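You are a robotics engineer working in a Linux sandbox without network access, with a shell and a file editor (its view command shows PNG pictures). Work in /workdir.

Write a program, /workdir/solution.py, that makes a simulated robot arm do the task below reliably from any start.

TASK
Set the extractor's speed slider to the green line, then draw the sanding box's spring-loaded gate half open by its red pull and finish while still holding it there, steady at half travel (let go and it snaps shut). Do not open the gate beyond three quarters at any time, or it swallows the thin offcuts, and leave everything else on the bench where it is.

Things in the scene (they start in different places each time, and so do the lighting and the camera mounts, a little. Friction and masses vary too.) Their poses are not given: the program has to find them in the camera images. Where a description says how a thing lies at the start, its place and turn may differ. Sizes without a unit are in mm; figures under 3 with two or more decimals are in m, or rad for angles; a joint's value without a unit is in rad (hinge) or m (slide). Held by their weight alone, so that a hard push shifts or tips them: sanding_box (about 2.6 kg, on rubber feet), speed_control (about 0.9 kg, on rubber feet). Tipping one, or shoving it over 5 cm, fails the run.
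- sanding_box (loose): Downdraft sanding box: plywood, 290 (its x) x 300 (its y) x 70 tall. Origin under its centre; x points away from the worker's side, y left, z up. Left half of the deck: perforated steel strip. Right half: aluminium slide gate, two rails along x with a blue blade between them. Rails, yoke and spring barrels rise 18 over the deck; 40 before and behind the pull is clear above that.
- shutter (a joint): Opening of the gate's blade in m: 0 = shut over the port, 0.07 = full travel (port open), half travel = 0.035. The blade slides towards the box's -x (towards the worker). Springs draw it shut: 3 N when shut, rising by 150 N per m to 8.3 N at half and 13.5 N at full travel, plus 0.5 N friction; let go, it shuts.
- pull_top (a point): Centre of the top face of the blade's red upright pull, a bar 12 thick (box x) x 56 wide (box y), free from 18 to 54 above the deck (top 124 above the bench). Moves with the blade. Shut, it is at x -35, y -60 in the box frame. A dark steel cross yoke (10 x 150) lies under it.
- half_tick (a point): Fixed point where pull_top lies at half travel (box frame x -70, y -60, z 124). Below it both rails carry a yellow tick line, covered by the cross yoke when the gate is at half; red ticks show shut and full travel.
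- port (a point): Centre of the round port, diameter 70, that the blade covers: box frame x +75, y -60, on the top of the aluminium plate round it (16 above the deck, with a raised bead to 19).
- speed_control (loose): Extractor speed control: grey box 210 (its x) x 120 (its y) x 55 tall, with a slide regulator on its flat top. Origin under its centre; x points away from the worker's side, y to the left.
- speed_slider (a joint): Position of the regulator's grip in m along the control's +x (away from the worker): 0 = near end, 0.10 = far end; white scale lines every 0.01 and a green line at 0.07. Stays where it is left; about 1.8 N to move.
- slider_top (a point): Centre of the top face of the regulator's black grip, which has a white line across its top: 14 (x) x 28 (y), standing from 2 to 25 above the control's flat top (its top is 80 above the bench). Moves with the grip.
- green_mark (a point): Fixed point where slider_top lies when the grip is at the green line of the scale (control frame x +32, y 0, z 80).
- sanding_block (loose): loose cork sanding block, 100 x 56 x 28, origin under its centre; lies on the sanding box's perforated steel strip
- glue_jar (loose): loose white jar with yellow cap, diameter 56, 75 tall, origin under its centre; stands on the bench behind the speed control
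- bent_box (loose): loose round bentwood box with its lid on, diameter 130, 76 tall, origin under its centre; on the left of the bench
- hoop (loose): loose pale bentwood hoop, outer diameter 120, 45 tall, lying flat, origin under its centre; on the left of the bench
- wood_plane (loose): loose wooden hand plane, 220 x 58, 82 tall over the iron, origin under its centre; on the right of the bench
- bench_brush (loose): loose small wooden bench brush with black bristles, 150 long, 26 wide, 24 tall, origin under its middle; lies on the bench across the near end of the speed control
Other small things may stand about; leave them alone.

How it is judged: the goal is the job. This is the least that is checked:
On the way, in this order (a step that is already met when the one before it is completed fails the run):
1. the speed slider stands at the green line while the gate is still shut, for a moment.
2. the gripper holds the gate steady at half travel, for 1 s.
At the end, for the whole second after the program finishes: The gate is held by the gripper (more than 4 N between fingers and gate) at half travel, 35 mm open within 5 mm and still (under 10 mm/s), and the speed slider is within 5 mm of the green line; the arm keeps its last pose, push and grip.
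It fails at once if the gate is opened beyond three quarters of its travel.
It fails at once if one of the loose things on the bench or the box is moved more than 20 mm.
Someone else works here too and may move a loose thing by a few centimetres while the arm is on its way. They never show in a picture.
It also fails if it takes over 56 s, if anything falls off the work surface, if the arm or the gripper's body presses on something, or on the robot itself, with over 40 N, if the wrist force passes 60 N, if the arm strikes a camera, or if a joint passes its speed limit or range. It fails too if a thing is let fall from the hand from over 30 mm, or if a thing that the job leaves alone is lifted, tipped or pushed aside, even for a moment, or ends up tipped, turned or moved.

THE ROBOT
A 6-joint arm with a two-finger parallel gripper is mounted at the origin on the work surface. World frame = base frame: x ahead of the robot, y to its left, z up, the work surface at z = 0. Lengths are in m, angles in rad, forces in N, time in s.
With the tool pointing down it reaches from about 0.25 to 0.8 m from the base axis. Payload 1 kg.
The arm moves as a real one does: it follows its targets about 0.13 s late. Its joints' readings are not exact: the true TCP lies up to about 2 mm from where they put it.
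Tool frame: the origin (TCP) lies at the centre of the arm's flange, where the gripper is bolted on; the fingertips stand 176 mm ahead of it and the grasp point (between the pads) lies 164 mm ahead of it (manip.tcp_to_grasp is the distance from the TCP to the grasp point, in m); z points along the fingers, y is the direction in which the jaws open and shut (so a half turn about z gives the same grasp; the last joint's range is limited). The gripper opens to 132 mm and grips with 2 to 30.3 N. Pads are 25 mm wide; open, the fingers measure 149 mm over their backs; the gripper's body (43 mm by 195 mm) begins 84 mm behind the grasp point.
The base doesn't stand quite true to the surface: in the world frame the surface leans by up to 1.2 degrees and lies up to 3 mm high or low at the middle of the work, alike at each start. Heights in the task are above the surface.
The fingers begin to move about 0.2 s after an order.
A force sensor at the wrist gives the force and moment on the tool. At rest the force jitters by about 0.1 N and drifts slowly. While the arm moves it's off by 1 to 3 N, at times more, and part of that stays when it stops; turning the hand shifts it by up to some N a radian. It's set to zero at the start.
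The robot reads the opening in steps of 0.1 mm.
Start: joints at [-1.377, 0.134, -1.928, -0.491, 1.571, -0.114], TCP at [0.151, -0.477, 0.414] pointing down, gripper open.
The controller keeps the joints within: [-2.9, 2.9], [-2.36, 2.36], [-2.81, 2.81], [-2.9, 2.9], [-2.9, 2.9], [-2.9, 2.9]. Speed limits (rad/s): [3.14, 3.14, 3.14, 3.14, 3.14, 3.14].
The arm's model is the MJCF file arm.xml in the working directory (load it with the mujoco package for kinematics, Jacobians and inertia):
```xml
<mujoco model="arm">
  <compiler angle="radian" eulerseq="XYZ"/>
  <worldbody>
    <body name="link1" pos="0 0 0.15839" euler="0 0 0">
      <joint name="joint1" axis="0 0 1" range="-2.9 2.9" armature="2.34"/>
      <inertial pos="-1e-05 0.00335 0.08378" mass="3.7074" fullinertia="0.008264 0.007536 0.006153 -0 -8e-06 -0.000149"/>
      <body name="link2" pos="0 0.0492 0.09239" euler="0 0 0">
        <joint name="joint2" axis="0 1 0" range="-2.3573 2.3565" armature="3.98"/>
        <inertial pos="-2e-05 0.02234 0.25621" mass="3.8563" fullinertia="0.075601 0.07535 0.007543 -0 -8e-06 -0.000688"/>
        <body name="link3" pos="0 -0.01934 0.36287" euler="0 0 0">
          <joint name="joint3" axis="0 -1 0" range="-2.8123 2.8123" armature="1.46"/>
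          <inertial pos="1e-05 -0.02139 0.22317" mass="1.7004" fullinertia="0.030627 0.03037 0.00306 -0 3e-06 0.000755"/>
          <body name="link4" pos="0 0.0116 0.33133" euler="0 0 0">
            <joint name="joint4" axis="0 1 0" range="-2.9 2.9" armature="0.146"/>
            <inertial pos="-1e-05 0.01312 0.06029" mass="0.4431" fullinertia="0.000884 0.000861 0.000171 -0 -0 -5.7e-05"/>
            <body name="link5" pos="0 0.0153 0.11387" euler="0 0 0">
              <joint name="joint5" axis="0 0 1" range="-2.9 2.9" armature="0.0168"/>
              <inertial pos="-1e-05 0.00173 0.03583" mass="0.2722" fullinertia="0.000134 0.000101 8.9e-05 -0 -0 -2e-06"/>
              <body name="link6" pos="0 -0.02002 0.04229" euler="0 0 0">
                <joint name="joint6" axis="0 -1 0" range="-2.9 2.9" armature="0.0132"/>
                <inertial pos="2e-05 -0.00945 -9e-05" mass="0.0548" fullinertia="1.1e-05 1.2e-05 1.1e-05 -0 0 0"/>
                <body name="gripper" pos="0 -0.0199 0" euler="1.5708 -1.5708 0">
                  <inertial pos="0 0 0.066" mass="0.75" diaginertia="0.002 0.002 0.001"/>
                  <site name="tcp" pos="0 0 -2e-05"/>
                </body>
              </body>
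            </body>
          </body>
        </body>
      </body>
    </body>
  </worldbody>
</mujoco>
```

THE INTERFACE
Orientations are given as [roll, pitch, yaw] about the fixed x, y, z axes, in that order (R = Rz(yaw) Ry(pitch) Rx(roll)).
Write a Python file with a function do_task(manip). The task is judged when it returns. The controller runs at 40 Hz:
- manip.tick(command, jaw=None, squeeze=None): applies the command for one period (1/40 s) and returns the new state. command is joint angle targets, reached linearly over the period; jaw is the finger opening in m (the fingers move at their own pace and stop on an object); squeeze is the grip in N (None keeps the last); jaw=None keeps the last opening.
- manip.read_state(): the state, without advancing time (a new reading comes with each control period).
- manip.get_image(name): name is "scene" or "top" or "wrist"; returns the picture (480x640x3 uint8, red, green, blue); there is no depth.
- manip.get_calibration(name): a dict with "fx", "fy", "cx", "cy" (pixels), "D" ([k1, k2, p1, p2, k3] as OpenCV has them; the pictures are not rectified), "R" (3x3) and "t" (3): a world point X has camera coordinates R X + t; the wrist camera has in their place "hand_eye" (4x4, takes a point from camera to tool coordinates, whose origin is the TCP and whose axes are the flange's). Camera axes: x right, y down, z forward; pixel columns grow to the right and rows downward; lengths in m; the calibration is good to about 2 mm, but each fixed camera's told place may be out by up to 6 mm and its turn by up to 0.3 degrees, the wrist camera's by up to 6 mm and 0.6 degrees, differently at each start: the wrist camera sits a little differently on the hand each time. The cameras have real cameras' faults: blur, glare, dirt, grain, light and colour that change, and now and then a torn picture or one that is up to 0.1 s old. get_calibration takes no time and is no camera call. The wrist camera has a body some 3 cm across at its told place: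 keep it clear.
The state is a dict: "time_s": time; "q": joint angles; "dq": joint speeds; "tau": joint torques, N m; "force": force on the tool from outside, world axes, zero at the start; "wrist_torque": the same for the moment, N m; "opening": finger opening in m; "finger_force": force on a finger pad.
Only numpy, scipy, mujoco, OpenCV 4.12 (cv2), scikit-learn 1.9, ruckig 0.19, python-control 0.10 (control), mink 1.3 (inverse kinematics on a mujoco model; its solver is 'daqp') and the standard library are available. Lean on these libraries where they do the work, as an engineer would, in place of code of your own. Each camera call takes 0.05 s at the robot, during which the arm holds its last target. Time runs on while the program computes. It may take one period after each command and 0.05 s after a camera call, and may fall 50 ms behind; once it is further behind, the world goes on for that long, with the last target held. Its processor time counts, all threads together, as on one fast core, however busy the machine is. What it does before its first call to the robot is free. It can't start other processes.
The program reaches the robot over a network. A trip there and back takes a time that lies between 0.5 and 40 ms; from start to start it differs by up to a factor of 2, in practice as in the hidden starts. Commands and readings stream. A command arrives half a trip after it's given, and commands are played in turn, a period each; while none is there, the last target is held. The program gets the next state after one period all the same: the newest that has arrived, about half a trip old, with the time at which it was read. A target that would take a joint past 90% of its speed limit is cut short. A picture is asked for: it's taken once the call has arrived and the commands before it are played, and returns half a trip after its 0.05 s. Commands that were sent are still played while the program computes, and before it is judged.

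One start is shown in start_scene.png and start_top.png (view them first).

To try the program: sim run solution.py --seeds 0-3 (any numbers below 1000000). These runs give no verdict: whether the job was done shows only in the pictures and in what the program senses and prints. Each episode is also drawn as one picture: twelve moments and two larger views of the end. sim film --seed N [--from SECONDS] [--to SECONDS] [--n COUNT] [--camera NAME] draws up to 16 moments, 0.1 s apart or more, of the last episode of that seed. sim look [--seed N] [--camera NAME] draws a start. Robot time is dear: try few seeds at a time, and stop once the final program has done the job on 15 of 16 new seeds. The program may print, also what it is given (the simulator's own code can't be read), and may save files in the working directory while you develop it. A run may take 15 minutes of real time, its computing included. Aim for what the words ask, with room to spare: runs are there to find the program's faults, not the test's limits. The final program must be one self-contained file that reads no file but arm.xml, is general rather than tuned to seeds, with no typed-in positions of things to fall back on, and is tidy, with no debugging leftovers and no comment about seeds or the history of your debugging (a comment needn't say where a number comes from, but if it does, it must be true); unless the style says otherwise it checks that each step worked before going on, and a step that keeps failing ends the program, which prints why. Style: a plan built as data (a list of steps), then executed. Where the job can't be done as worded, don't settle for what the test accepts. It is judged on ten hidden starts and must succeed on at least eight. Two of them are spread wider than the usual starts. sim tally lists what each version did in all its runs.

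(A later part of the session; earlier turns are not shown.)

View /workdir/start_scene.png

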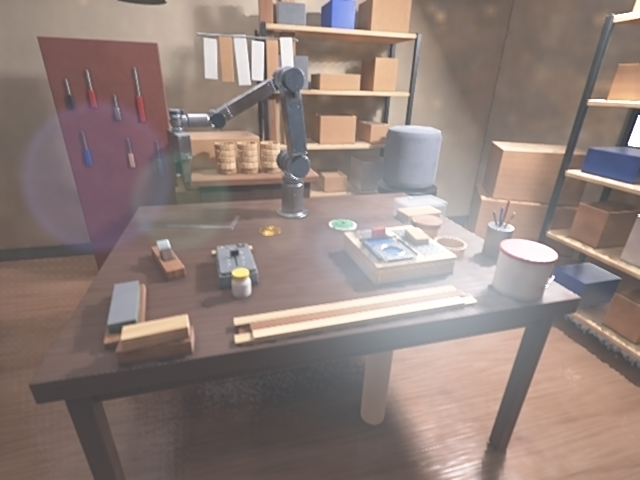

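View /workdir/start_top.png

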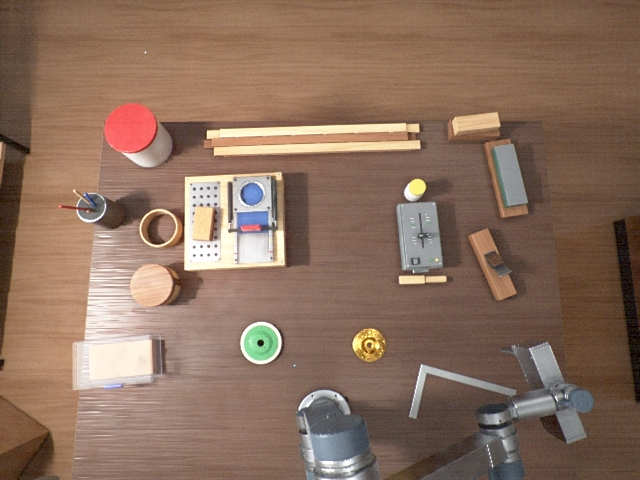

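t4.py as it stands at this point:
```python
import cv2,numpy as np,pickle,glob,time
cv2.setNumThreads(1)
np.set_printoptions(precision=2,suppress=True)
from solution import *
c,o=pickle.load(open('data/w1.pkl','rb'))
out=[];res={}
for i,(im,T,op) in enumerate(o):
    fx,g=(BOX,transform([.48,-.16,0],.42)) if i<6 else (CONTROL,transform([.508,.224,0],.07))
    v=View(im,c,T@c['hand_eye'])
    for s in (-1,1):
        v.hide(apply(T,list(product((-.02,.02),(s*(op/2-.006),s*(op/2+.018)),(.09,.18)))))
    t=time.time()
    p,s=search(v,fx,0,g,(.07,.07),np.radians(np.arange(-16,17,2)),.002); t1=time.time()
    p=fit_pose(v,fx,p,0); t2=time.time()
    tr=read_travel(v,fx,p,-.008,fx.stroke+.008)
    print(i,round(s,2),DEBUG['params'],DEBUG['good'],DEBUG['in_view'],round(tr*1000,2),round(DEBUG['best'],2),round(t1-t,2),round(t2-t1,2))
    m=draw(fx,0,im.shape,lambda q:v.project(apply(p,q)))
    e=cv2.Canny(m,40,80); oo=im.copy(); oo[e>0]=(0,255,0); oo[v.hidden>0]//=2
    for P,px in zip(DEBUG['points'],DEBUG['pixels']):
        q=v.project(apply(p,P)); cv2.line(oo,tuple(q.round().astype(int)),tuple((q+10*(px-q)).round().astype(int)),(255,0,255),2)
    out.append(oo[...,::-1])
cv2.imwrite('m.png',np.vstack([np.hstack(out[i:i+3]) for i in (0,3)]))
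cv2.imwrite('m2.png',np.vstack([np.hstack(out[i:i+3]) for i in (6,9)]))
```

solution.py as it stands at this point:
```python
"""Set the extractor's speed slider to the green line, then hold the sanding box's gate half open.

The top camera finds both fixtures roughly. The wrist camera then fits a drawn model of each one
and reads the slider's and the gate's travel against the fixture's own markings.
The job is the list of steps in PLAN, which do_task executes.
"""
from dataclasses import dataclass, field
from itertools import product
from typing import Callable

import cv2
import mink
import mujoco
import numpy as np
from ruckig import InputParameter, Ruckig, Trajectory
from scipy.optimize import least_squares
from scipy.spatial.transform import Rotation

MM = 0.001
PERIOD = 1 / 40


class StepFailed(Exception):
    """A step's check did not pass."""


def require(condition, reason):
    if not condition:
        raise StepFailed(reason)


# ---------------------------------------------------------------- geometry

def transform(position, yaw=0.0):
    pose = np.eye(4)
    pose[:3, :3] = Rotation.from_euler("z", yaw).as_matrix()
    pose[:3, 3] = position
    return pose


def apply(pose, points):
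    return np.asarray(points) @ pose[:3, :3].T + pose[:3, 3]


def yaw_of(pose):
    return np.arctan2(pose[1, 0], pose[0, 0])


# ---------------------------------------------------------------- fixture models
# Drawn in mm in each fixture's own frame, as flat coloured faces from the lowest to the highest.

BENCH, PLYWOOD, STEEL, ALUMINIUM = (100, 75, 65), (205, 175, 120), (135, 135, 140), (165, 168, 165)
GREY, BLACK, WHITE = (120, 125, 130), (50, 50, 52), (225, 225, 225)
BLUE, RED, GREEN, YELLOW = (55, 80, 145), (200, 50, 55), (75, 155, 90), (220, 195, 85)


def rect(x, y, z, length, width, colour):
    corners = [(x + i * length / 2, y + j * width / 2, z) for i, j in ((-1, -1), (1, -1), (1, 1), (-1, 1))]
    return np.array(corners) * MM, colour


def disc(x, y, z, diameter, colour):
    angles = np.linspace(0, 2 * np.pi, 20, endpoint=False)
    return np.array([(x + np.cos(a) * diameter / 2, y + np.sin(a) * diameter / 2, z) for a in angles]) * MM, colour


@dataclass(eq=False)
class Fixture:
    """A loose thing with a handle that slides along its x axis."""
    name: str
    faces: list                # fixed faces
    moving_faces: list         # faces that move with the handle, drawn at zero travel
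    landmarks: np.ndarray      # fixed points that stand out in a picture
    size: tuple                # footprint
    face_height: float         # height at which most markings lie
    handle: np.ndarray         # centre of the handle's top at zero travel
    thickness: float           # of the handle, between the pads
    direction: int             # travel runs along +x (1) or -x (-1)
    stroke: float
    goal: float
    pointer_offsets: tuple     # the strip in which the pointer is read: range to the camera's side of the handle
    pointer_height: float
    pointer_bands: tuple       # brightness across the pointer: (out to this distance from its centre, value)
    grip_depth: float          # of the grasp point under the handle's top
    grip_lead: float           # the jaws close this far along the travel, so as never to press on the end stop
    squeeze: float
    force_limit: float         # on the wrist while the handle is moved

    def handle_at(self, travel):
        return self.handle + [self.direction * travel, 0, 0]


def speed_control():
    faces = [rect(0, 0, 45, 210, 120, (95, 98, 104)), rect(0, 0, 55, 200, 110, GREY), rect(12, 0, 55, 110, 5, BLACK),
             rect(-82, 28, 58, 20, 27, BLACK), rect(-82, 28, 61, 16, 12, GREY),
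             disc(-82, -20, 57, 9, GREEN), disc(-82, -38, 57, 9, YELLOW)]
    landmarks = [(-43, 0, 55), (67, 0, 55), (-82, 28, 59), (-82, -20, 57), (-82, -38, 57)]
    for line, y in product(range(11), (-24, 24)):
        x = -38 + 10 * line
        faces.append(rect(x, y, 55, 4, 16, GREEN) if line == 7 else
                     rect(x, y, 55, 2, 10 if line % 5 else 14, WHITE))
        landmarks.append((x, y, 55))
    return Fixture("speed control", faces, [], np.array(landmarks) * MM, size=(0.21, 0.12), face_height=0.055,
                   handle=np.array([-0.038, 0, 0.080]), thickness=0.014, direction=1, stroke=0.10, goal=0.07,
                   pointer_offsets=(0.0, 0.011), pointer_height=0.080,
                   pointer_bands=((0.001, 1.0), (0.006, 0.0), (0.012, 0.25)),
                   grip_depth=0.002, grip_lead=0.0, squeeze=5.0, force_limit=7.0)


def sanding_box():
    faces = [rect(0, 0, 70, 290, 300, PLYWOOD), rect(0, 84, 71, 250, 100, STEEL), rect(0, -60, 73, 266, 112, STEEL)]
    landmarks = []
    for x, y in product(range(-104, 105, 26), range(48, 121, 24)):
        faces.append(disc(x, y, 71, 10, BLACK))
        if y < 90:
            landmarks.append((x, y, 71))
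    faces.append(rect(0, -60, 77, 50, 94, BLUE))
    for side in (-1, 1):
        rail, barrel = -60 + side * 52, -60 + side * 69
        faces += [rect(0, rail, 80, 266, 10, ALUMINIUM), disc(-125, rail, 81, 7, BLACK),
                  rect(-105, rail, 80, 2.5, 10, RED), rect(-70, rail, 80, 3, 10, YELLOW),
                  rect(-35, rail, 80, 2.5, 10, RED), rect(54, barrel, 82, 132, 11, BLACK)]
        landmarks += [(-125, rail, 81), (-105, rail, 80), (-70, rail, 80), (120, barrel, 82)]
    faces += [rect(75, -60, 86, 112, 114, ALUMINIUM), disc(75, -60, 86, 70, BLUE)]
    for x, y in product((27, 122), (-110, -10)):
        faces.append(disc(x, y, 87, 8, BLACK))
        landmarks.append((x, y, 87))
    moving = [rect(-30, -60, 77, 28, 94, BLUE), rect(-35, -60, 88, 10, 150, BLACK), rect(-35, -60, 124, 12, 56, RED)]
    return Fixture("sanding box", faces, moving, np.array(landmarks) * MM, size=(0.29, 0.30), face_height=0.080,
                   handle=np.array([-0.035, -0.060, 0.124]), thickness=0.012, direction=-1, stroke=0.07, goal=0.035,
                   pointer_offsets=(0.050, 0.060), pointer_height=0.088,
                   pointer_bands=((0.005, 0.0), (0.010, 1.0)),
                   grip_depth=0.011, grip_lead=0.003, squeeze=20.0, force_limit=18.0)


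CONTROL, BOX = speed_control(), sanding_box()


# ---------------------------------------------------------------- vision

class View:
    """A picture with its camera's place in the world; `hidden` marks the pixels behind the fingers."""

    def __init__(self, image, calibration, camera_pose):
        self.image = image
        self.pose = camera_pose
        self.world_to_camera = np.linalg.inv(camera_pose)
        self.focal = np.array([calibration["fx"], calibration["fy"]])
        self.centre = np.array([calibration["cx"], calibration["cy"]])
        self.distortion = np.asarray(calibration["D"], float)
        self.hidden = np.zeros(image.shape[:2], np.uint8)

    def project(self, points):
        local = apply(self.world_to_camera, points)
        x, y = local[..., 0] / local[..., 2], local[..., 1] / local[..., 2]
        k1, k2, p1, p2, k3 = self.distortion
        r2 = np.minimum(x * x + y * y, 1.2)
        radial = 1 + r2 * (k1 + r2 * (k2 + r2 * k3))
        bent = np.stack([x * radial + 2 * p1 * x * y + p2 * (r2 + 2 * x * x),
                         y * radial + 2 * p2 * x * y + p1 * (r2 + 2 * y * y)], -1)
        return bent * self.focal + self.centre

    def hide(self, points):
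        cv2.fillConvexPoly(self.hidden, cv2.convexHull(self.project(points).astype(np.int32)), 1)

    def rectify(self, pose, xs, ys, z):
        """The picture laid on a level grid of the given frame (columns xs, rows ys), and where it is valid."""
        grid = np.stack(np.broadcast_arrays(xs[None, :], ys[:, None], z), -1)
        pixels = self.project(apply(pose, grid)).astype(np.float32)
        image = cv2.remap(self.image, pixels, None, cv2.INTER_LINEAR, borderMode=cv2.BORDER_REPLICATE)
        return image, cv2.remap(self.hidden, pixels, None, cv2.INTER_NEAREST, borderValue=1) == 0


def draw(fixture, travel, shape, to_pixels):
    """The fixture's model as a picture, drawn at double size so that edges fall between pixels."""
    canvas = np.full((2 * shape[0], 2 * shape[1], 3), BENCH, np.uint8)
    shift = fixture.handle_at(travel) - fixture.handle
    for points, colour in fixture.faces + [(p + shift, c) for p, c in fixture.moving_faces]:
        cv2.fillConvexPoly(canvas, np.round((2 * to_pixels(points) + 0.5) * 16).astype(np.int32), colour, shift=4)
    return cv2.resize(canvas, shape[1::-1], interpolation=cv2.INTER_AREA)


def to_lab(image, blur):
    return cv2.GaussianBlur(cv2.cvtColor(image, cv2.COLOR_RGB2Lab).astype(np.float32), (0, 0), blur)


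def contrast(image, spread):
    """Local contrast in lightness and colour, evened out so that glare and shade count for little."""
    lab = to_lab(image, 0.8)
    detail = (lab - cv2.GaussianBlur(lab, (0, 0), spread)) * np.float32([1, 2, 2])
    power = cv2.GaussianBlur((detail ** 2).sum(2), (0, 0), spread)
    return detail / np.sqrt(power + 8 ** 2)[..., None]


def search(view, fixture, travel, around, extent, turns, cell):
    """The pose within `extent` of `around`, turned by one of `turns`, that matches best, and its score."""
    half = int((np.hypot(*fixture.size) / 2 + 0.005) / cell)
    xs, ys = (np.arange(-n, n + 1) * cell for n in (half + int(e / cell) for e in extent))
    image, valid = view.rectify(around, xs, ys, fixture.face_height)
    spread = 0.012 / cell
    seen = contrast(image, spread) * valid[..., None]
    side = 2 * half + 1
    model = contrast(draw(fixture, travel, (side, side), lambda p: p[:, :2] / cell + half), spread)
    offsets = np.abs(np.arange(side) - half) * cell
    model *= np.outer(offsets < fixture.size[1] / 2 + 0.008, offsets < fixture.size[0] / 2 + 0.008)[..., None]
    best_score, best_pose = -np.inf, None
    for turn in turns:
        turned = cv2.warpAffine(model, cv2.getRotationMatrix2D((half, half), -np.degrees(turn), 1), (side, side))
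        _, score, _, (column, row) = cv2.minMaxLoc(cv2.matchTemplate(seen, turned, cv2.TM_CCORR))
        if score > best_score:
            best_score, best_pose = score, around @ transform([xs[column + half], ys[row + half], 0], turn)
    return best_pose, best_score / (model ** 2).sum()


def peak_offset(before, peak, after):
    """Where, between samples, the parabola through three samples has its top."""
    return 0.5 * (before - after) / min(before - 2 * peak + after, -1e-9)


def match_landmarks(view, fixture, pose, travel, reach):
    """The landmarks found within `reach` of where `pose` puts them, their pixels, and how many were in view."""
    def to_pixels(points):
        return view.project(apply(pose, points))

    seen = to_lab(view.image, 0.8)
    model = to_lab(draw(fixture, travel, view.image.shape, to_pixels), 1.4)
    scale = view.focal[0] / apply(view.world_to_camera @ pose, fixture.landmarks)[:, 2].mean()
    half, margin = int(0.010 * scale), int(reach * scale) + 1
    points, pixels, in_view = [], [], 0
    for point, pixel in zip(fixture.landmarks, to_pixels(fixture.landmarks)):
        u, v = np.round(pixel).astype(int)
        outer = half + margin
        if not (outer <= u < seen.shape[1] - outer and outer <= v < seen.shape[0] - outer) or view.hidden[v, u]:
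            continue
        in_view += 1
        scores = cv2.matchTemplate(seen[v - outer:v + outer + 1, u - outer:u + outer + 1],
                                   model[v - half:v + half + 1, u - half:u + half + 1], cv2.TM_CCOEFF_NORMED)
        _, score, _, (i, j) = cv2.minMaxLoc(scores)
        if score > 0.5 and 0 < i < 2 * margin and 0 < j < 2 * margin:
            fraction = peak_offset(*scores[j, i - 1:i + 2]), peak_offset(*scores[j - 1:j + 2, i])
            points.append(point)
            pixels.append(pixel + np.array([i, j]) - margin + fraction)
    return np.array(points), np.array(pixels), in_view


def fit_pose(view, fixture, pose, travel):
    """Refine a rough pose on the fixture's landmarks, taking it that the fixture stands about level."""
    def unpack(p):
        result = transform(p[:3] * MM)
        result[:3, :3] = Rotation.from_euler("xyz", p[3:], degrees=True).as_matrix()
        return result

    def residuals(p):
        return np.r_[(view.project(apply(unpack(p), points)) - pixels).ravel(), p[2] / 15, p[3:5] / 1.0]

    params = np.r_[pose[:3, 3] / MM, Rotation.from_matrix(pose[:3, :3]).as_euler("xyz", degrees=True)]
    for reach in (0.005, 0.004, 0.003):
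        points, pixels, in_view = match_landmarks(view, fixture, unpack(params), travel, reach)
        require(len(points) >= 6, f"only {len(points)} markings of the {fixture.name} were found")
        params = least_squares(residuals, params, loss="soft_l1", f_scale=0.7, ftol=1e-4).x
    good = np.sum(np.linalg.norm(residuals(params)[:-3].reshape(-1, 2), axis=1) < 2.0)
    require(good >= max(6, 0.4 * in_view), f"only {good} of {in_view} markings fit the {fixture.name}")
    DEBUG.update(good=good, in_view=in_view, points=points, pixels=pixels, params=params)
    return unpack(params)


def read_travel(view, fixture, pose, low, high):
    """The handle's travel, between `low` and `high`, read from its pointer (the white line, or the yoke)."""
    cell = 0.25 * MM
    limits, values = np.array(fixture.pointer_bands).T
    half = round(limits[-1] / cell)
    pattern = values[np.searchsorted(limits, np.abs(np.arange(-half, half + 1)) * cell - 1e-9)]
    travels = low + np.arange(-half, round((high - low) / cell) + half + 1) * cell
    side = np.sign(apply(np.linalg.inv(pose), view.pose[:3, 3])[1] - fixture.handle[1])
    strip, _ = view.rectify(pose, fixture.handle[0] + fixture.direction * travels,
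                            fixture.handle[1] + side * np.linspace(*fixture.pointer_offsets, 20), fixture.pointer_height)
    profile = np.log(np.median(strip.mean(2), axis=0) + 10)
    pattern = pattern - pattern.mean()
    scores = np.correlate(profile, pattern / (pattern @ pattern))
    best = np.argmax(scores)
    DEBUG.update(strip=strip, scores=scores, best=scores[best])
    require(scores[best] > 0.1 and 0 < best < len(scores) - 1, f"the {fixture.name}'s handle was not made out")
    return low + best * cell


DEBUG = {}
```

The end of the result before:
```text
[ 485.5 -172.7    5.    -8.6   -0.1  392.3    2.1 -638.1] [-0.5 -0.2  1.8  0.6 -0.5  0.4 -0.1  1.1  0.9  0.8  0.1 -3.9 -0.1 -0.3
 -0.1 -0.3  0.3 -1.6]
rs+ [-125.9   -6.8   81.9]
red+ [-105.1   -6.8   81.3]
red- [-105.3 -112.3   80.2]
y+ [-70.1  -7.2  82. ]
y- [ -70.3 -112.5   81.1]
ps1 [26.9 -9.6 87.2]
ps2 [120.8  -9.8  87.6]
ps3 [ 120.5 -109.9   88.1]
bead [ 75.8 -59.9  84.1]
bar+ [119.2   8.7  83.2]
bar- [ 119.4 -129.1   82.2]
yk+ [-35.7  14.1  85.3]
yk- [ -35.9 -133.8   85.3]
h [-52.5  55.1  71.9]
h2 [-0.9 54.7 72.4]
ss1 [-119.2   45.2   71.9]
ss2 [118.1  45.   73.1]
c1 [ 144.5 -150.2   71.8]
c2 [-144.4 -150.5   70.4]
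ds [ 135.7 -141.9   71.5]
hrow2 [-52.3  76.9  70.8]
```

```bash
cd /workdir; python3 - <<'E'
s=open('solution.py').read()
a=s.index('    faces = [rect(0, 0, 70, 290');b=s.index('    moving = [')
s=s[:a]+'''    faces = [rect(0, 0, 70, 290, 300, PLYWOOD), rect(0, 88, 72, 250, 96, STEEL), rect(0, -60, 73, 266, 112, STEEL),
             rect(0, -60, 77, 50, 95, BLUE)]
    landmarks = []
    for x, y in product(range(-104, 105, 26), (55, 77, 99, 121)):
        faces.append(disc(x, y, 72, 10, BLACK))
        if y < 90:
            landmarks.append((x, y, 72))
    for side in (-1, 1):
        rail, barrel = -60 + side * 52.5, -60 + side * 69
        faces += [rect(0, rail, 81, 266, 10, ALUMINIUM), disc(-126, rail, 82, 7, BLACK),
                  rect(-105, rail, 81, 2.5, 10, RED), rect(-70, rail, 81, 3, 10, YELLOW),
                  rect(-35, rail, 81, 2.5, 10, RED), rect(54, barrel, 83, 132, 11, BLACK)]
        landmarks += [(-126, rail, 82), (-105, rail, 81), (-70, rail, 81), (-35, rail, 81), (120, barrel, 83)]
    faces += [rect(75, -60, 86, 112, 114, ALUMINIUM), disc(75, -60, 86, 70, BLUE)]
    for x, y in product((27, 121), (-110, -10)):
        faces.append(disc(x, y, 87.5, 8, BLACK))
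        landmarks.append((x, y, 87.5))
'''+s[b:]
open('solution.py','w').write(s)
E
python3 t4.py
```

```text
0 0.36 [ 488.41 -169.46    4.41   -0.07    0.26   22.69] 9 18 4.25 0.35 0.21 0.09
Traceback (most recent call last):
  File "/workdir/t4.py", line 14, in <module>
    p=fit_pose(v,fx,p,0); t2=time.time()
  File "/workdir/solution.py", line 262, in fit_pose
    require(good >= max(6, 0.4 * in_view), f"only {good} of {in_view} markings fit the {fixture.name}")
    ~~~~~~~^^^^^^^^^^^^^^^^^^^^^^^^^^^^^^^^^^^^^^^^^^^^^^^^^^^^^^^^^^^^^^^^^^^^^^^^^^^^^^^^^^^^^^^^^^^^
  File "/workdir/solution.py", line 29, in require
    raise StepFailed(reason)
solution.StepFailed: only 5 of 15 markings fit the sanding box
```

```bash
cd /workdir; sed -i 's/^from solution import \*/from solution import *\nimport solution; solution.require=lambda c,r: c or print("  REQ",r)/' t4.py; python3 t4.py
```

View /workdir/m.png

View /workdir/m2.png

```text
0 0.36 [ 488.41 -169.46    4.41   -0.07    0.26   22.69] 9 18 4.25 0.35 0.17 0.07
  REQ only 5 of 15 markings fit the sanding box
1 0.29 [ 488.45 -170.1     5.     -0.06   -0.04   22.6 ] 5 15 4.0 0.34 0.09 0.07
  REQ only 4 markings of the sanding box were found
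  REQ only 4 markings of the sanding box were found
  REQ only 4 markings of the sanding box were found
  REQ only 3 of 9 markings fit the sanding box
2 0.23 [ 488.29 -169.7     3.59   -0.54   -0.15   22.72] 3 9 4.75 0.36 0.1 0.06
3 0.44 [ 481.25 -176.32    3.47   -0.45   -0.09   22.29] 20 29 2.0 0.37 0.1 0.09
4 0.37 [ 481.42 -175.79    3.25   -0.4    -0.17   22.35] 12 20 2.0 0.4 0.1 0.08
5 0.29 [ 481.63 -176.04    3.79   -0.76   -0.13   22.44] 11 18 2.25 0.43 0.1 0.09
6 0.65 [518.94 219.45   3.65   0.91  -0.31   4.42] 27 27 38.0 0.63 0.06 0.08
7 0.55 [518.7  219.55   3.77   1.31  -0.49   4.33] 21 22 38.0 0.68 0.06 0.09
8 0.48 [518.4  219.42   3.55   1.34  -0.51   4.29] 16 19 38.0 0.78 0.06 0.09
9 0.65 [509.91 213.     3.63  -1.8   -0.21   4.34] 25 26 38.25 0.68 0.06 0.08
10 0.55 [510.36 212.52   3.77  -2.52  -0.62   4.38] 17 21 38.5 0.78 0.06 0.08
11 0.46 [510.62 212.07   3.58  -3.05  -0.85   4.43] 15 18 38.5 0.85 0.06 0.09
```

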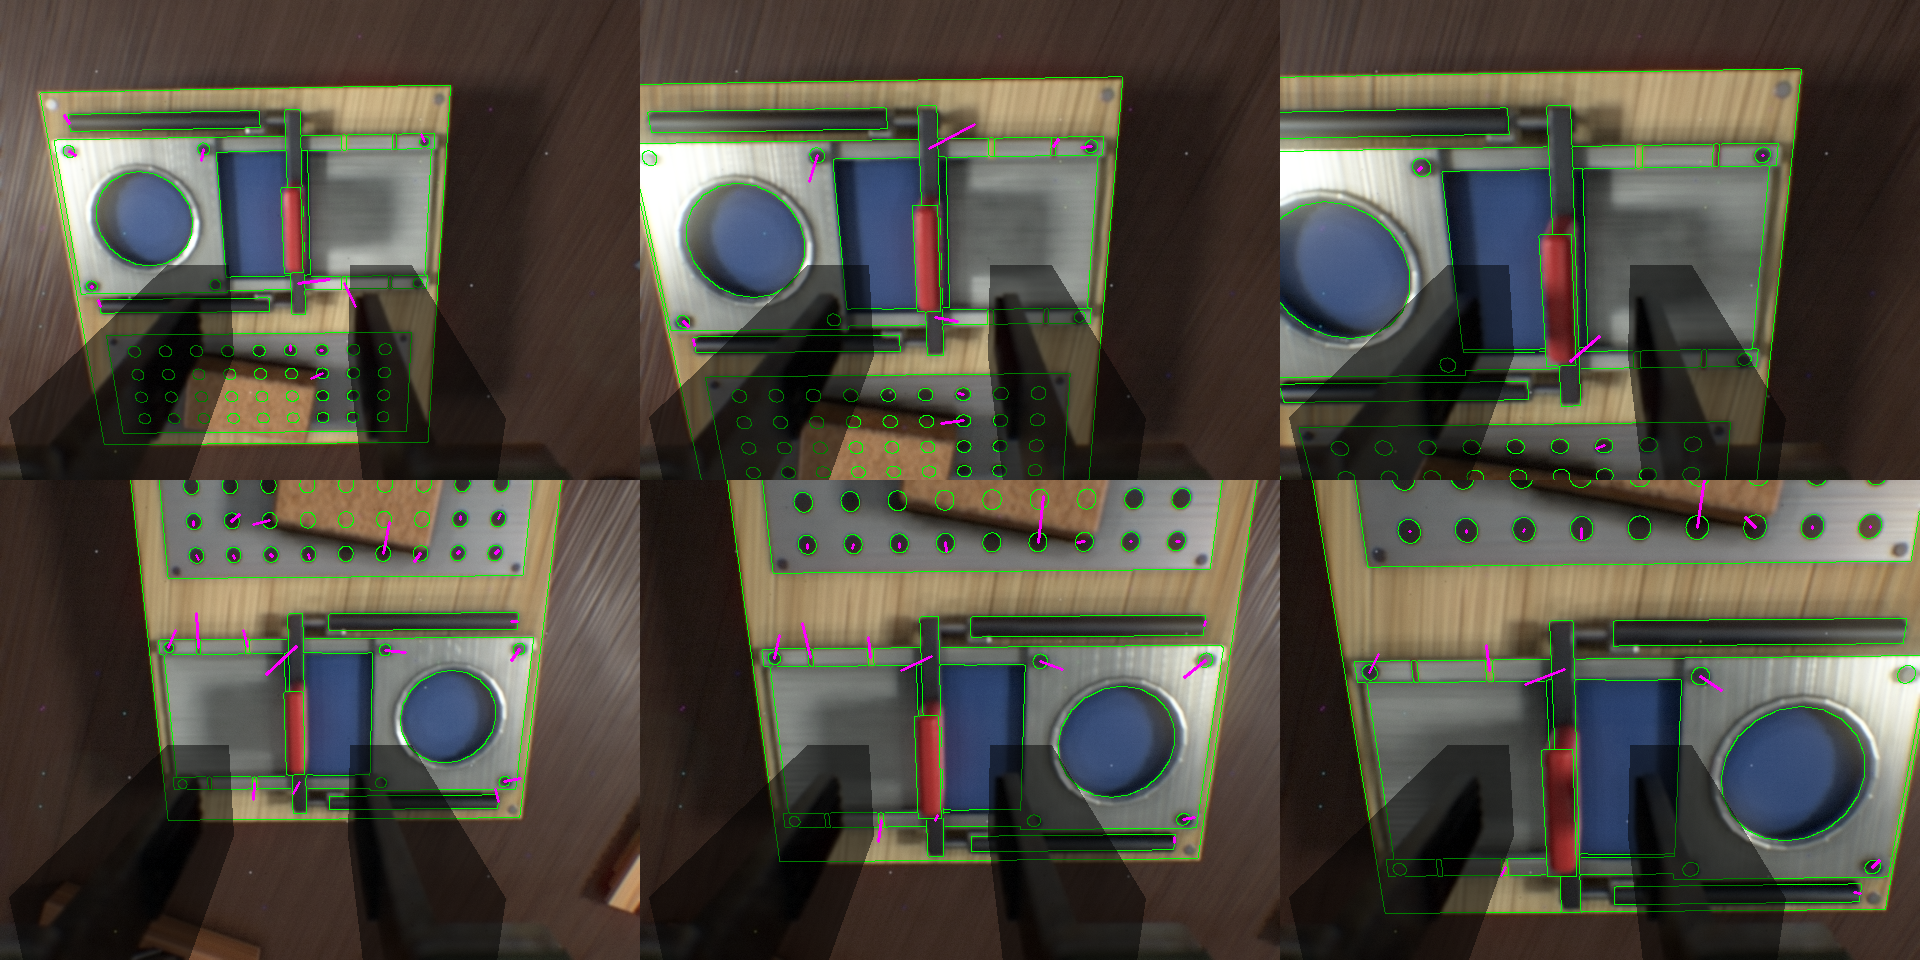

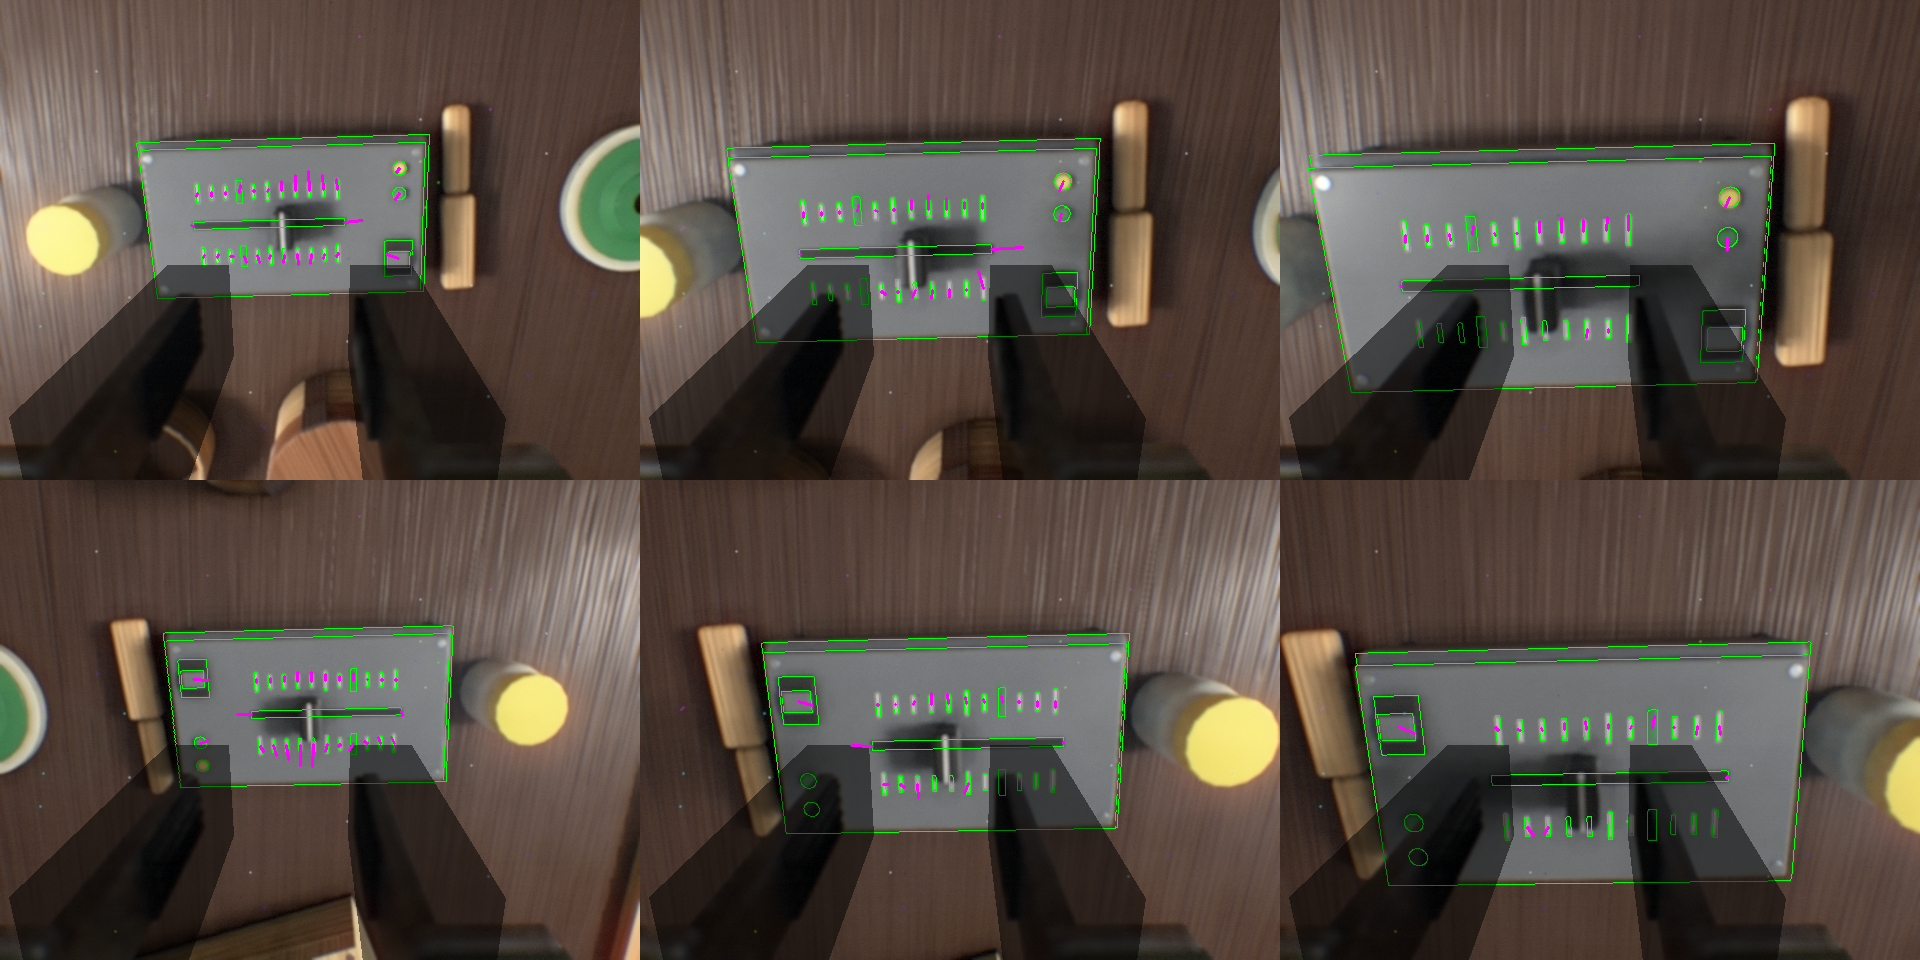

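```bash
cd /workdir; python3 - <<'E'
s=open('solution.py').read()
s=s.replace('''@dataclass(eq=False)
class Fixture:''','''def block(x, y, bottom, top, length, width, colour):
    """A raised bar: its shaded sides, then its top."""
    lid = rect(x, y, top, length, width, colour)
    foot, _ = rect(x, y, bottom, length + 2, width + 2, colour)
    return [(np.vstack([foot, lid[0]]), tuple(c // 2 for c in colour)), lid]


@dataclass(eq=False)
class Fixture:''')
a=s.index('    faces = [rect(0, 0, 70, 290');b=s.index('CONTROL, BOX =')
s=s[:a]+'''    faces = [rect(0, 0, 70, 290, 300, PLYWOOD), rect(0, 88, 72, 250, 96, STEEL), rect(0, -60, 73, 266, 112, ALUMINIUM),
             rect(0, -60, 77, 50, 95, BLUE)]
    landmarks = [(-145, -150, 70), (145, -150, 70), (-125, 40, 72), (125, 40, 72)]
    for x, y in product(range(-104, 105, 26), (55, 77, 99, 121)):
        faces.append(disc(x, y, 72, 10, BLACK))
        if y < 90:
            landmarks.append((x, y, 72))
    for side in (-1, 1):
        rail, barrel = -60 + side * 52.5, -60 + side * 69
        faces += [*block(0, rail, 72, 81, 266, 10, ALUMINIUM), disc(-126, rail, 82, 7, BLACK),
                  rect(-105, rail, 81, 2.5, 10, RED), rect(-70, rail, 81, 3, 10, YELLOW),
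                  rect(-35, rail, 81, 2.5, 10, RED), rect(54, barrel, 83, 132, 11, BLACK)]
        landmarks += [(-126, rail, 82), (-105, rail, 81), (-70, rail, 81), (120, barrel, 83)]
    faces += [*block(75, -60, 81, 86, 112, 114, ALUMINIUM), disc(75, -60, 86, 70, BLUE)]
    for x, y in product((27, 121), (-110, -10)):
        faces.append(disc(x, y, 87.5, 8, BLACK))
        landmarks.append((x, y, 87.5))
    moving = [rect(-30, -60, 77, 28, 94, BLUE), rect(-35, -60, 88, 10, 150, BLACK), rect(-35, -60, 124, 12, 56, RED)]
    return Fixture("sanding box", faces, moving, np.array(landmarks) * MM, size=(0.29, 0.30), face_height=0.080,
                   handle=np.array([-0.035, -0.060, 0.124]), thickness=0.012, direction=-1, stroke=0.07, goal=0.035,
                   pointer_offsets=(0.018, 0.028), pointer_height=0.118, pointer_colour=(1, -1, 0),
                   pointer_bands=((0.005, 1.0), (0.008, 0.5), (0.012, 0.0)),
                   grip_depth=0.011, grip_lead=0.003, squeeze=20.0, force_limit=18.0)


'''+s[b:]
s=s.replace("pointer_height=0.080,","pointer_height=0.080, pointer_colour=(1 / 3, 1 / 3, 1 / 3),")
s=s.replace("    pointer_height: float\n","    pointer_height: float\n    pointer_colour: tuple      # weights on log red, green and blue that bring the pointer out\n")
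s=s.replace("profile = np.log(np.median(strip.mean(2), axis=0) + 10)","profile = np.maximum(np.median(np.log(strip + 10.0) @ fixture.pointer_colour, axis=0), 0)")
s=s.replace("        cv2.fillConvexPoly(canvas, np.round((2 * to_pixels(points) + 0.5) * 16).astype(np.int32), colour, shift=4)","        outline = cv2.convexHull(np.round((2 * to_pixels(points) + 0.5) * 16).astype(np.int32))\n        cv2.fillConvexPoly(canvas, outline, colour, shift=4)")
s=s.replace("p[3:5] / 1.0]","p[3:5] / 0.4]")
open('solution.py','w').write(s)
E
sed -i 's/(-.02,.02),(s\*(op\/2-.006),s\*(op\/2+.018))/(-.016,.016),(s*(op\/2-.005),s*(op\/2+.014))/' t4.py
cat >> t4.py <<'E'
E
sed -i 's/^    out.append(oo\[...,::-1\])/    out.append(oo[...,::-1])\n    if i in (1,4): res[i]=np.hstack([im,m])[...,::-1]/' t4.py; echo "cv2.imwrite('m2.png',cv2.resize(np.vstack([res[1],res[4]]),None,fx=1.5,fy=1.5))" >> t4.py; python3 t4.py
```

View /workdir/m.png

View /workdir/m2.png

```text
0 0.4 [ 488.67 -169.66    4.56   -0.29    0.1    22.52] 13 21 1.0 0.81 0.21 0.09
1 0.34 [ 488.49 -169.44    4.05   -0.22    0.16   22.47] 10 18 1.0 0.85 0.12 0.09
2 0.27 [ 488.52 -169.5     4.03   -0.26   -0.05   22.45] 6 9 0.5 0.89 0.11 0.08
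3 0.47 [ 481.32 -176.47    3.37   -0.65    0.01   22.35] 21 30 0.0 0.87 0.12 0.11
4 0.39 [ 481.45 -176.22    3.55   -0.8     0.03   22.41] 18 21 0.0 0.93 0.12 0.1
5 0.31 [ 481.65 -176.04    3.79   -0.88   -0.16   22.46] 15 18 -0.25 1.0 0.12 0.1
6 0.69 [518.77 218.72   3.91   0.2   -0.09   4.44] 27 27 38.0 0.63 0.07 0.1
7 0.59 [518.65 218.56   3.38   0.21  -0.3    4.34] 22 23 38.0 0.68 0.07 0.1
8 0.52 [518.51 218.35   3.02   0.16  -0.49   4.27] 18 21 38.0 0.78 0.07 0.11
9 0.68 [509.63 214.5    3.97  -0.27  -0.05   4.24] 24 26 38.0 0.68 0.07 0.1
10 0.58 [509.7  214.66   3.87  -0.43  -0.07   4.23] 16 21 38.25 0.78 0.07 0.09
11 0.5 [509.88 214.87   2.65  -0.15  -0.33   4.16] 12 19 38.25 0.86 0.07 0.11
```

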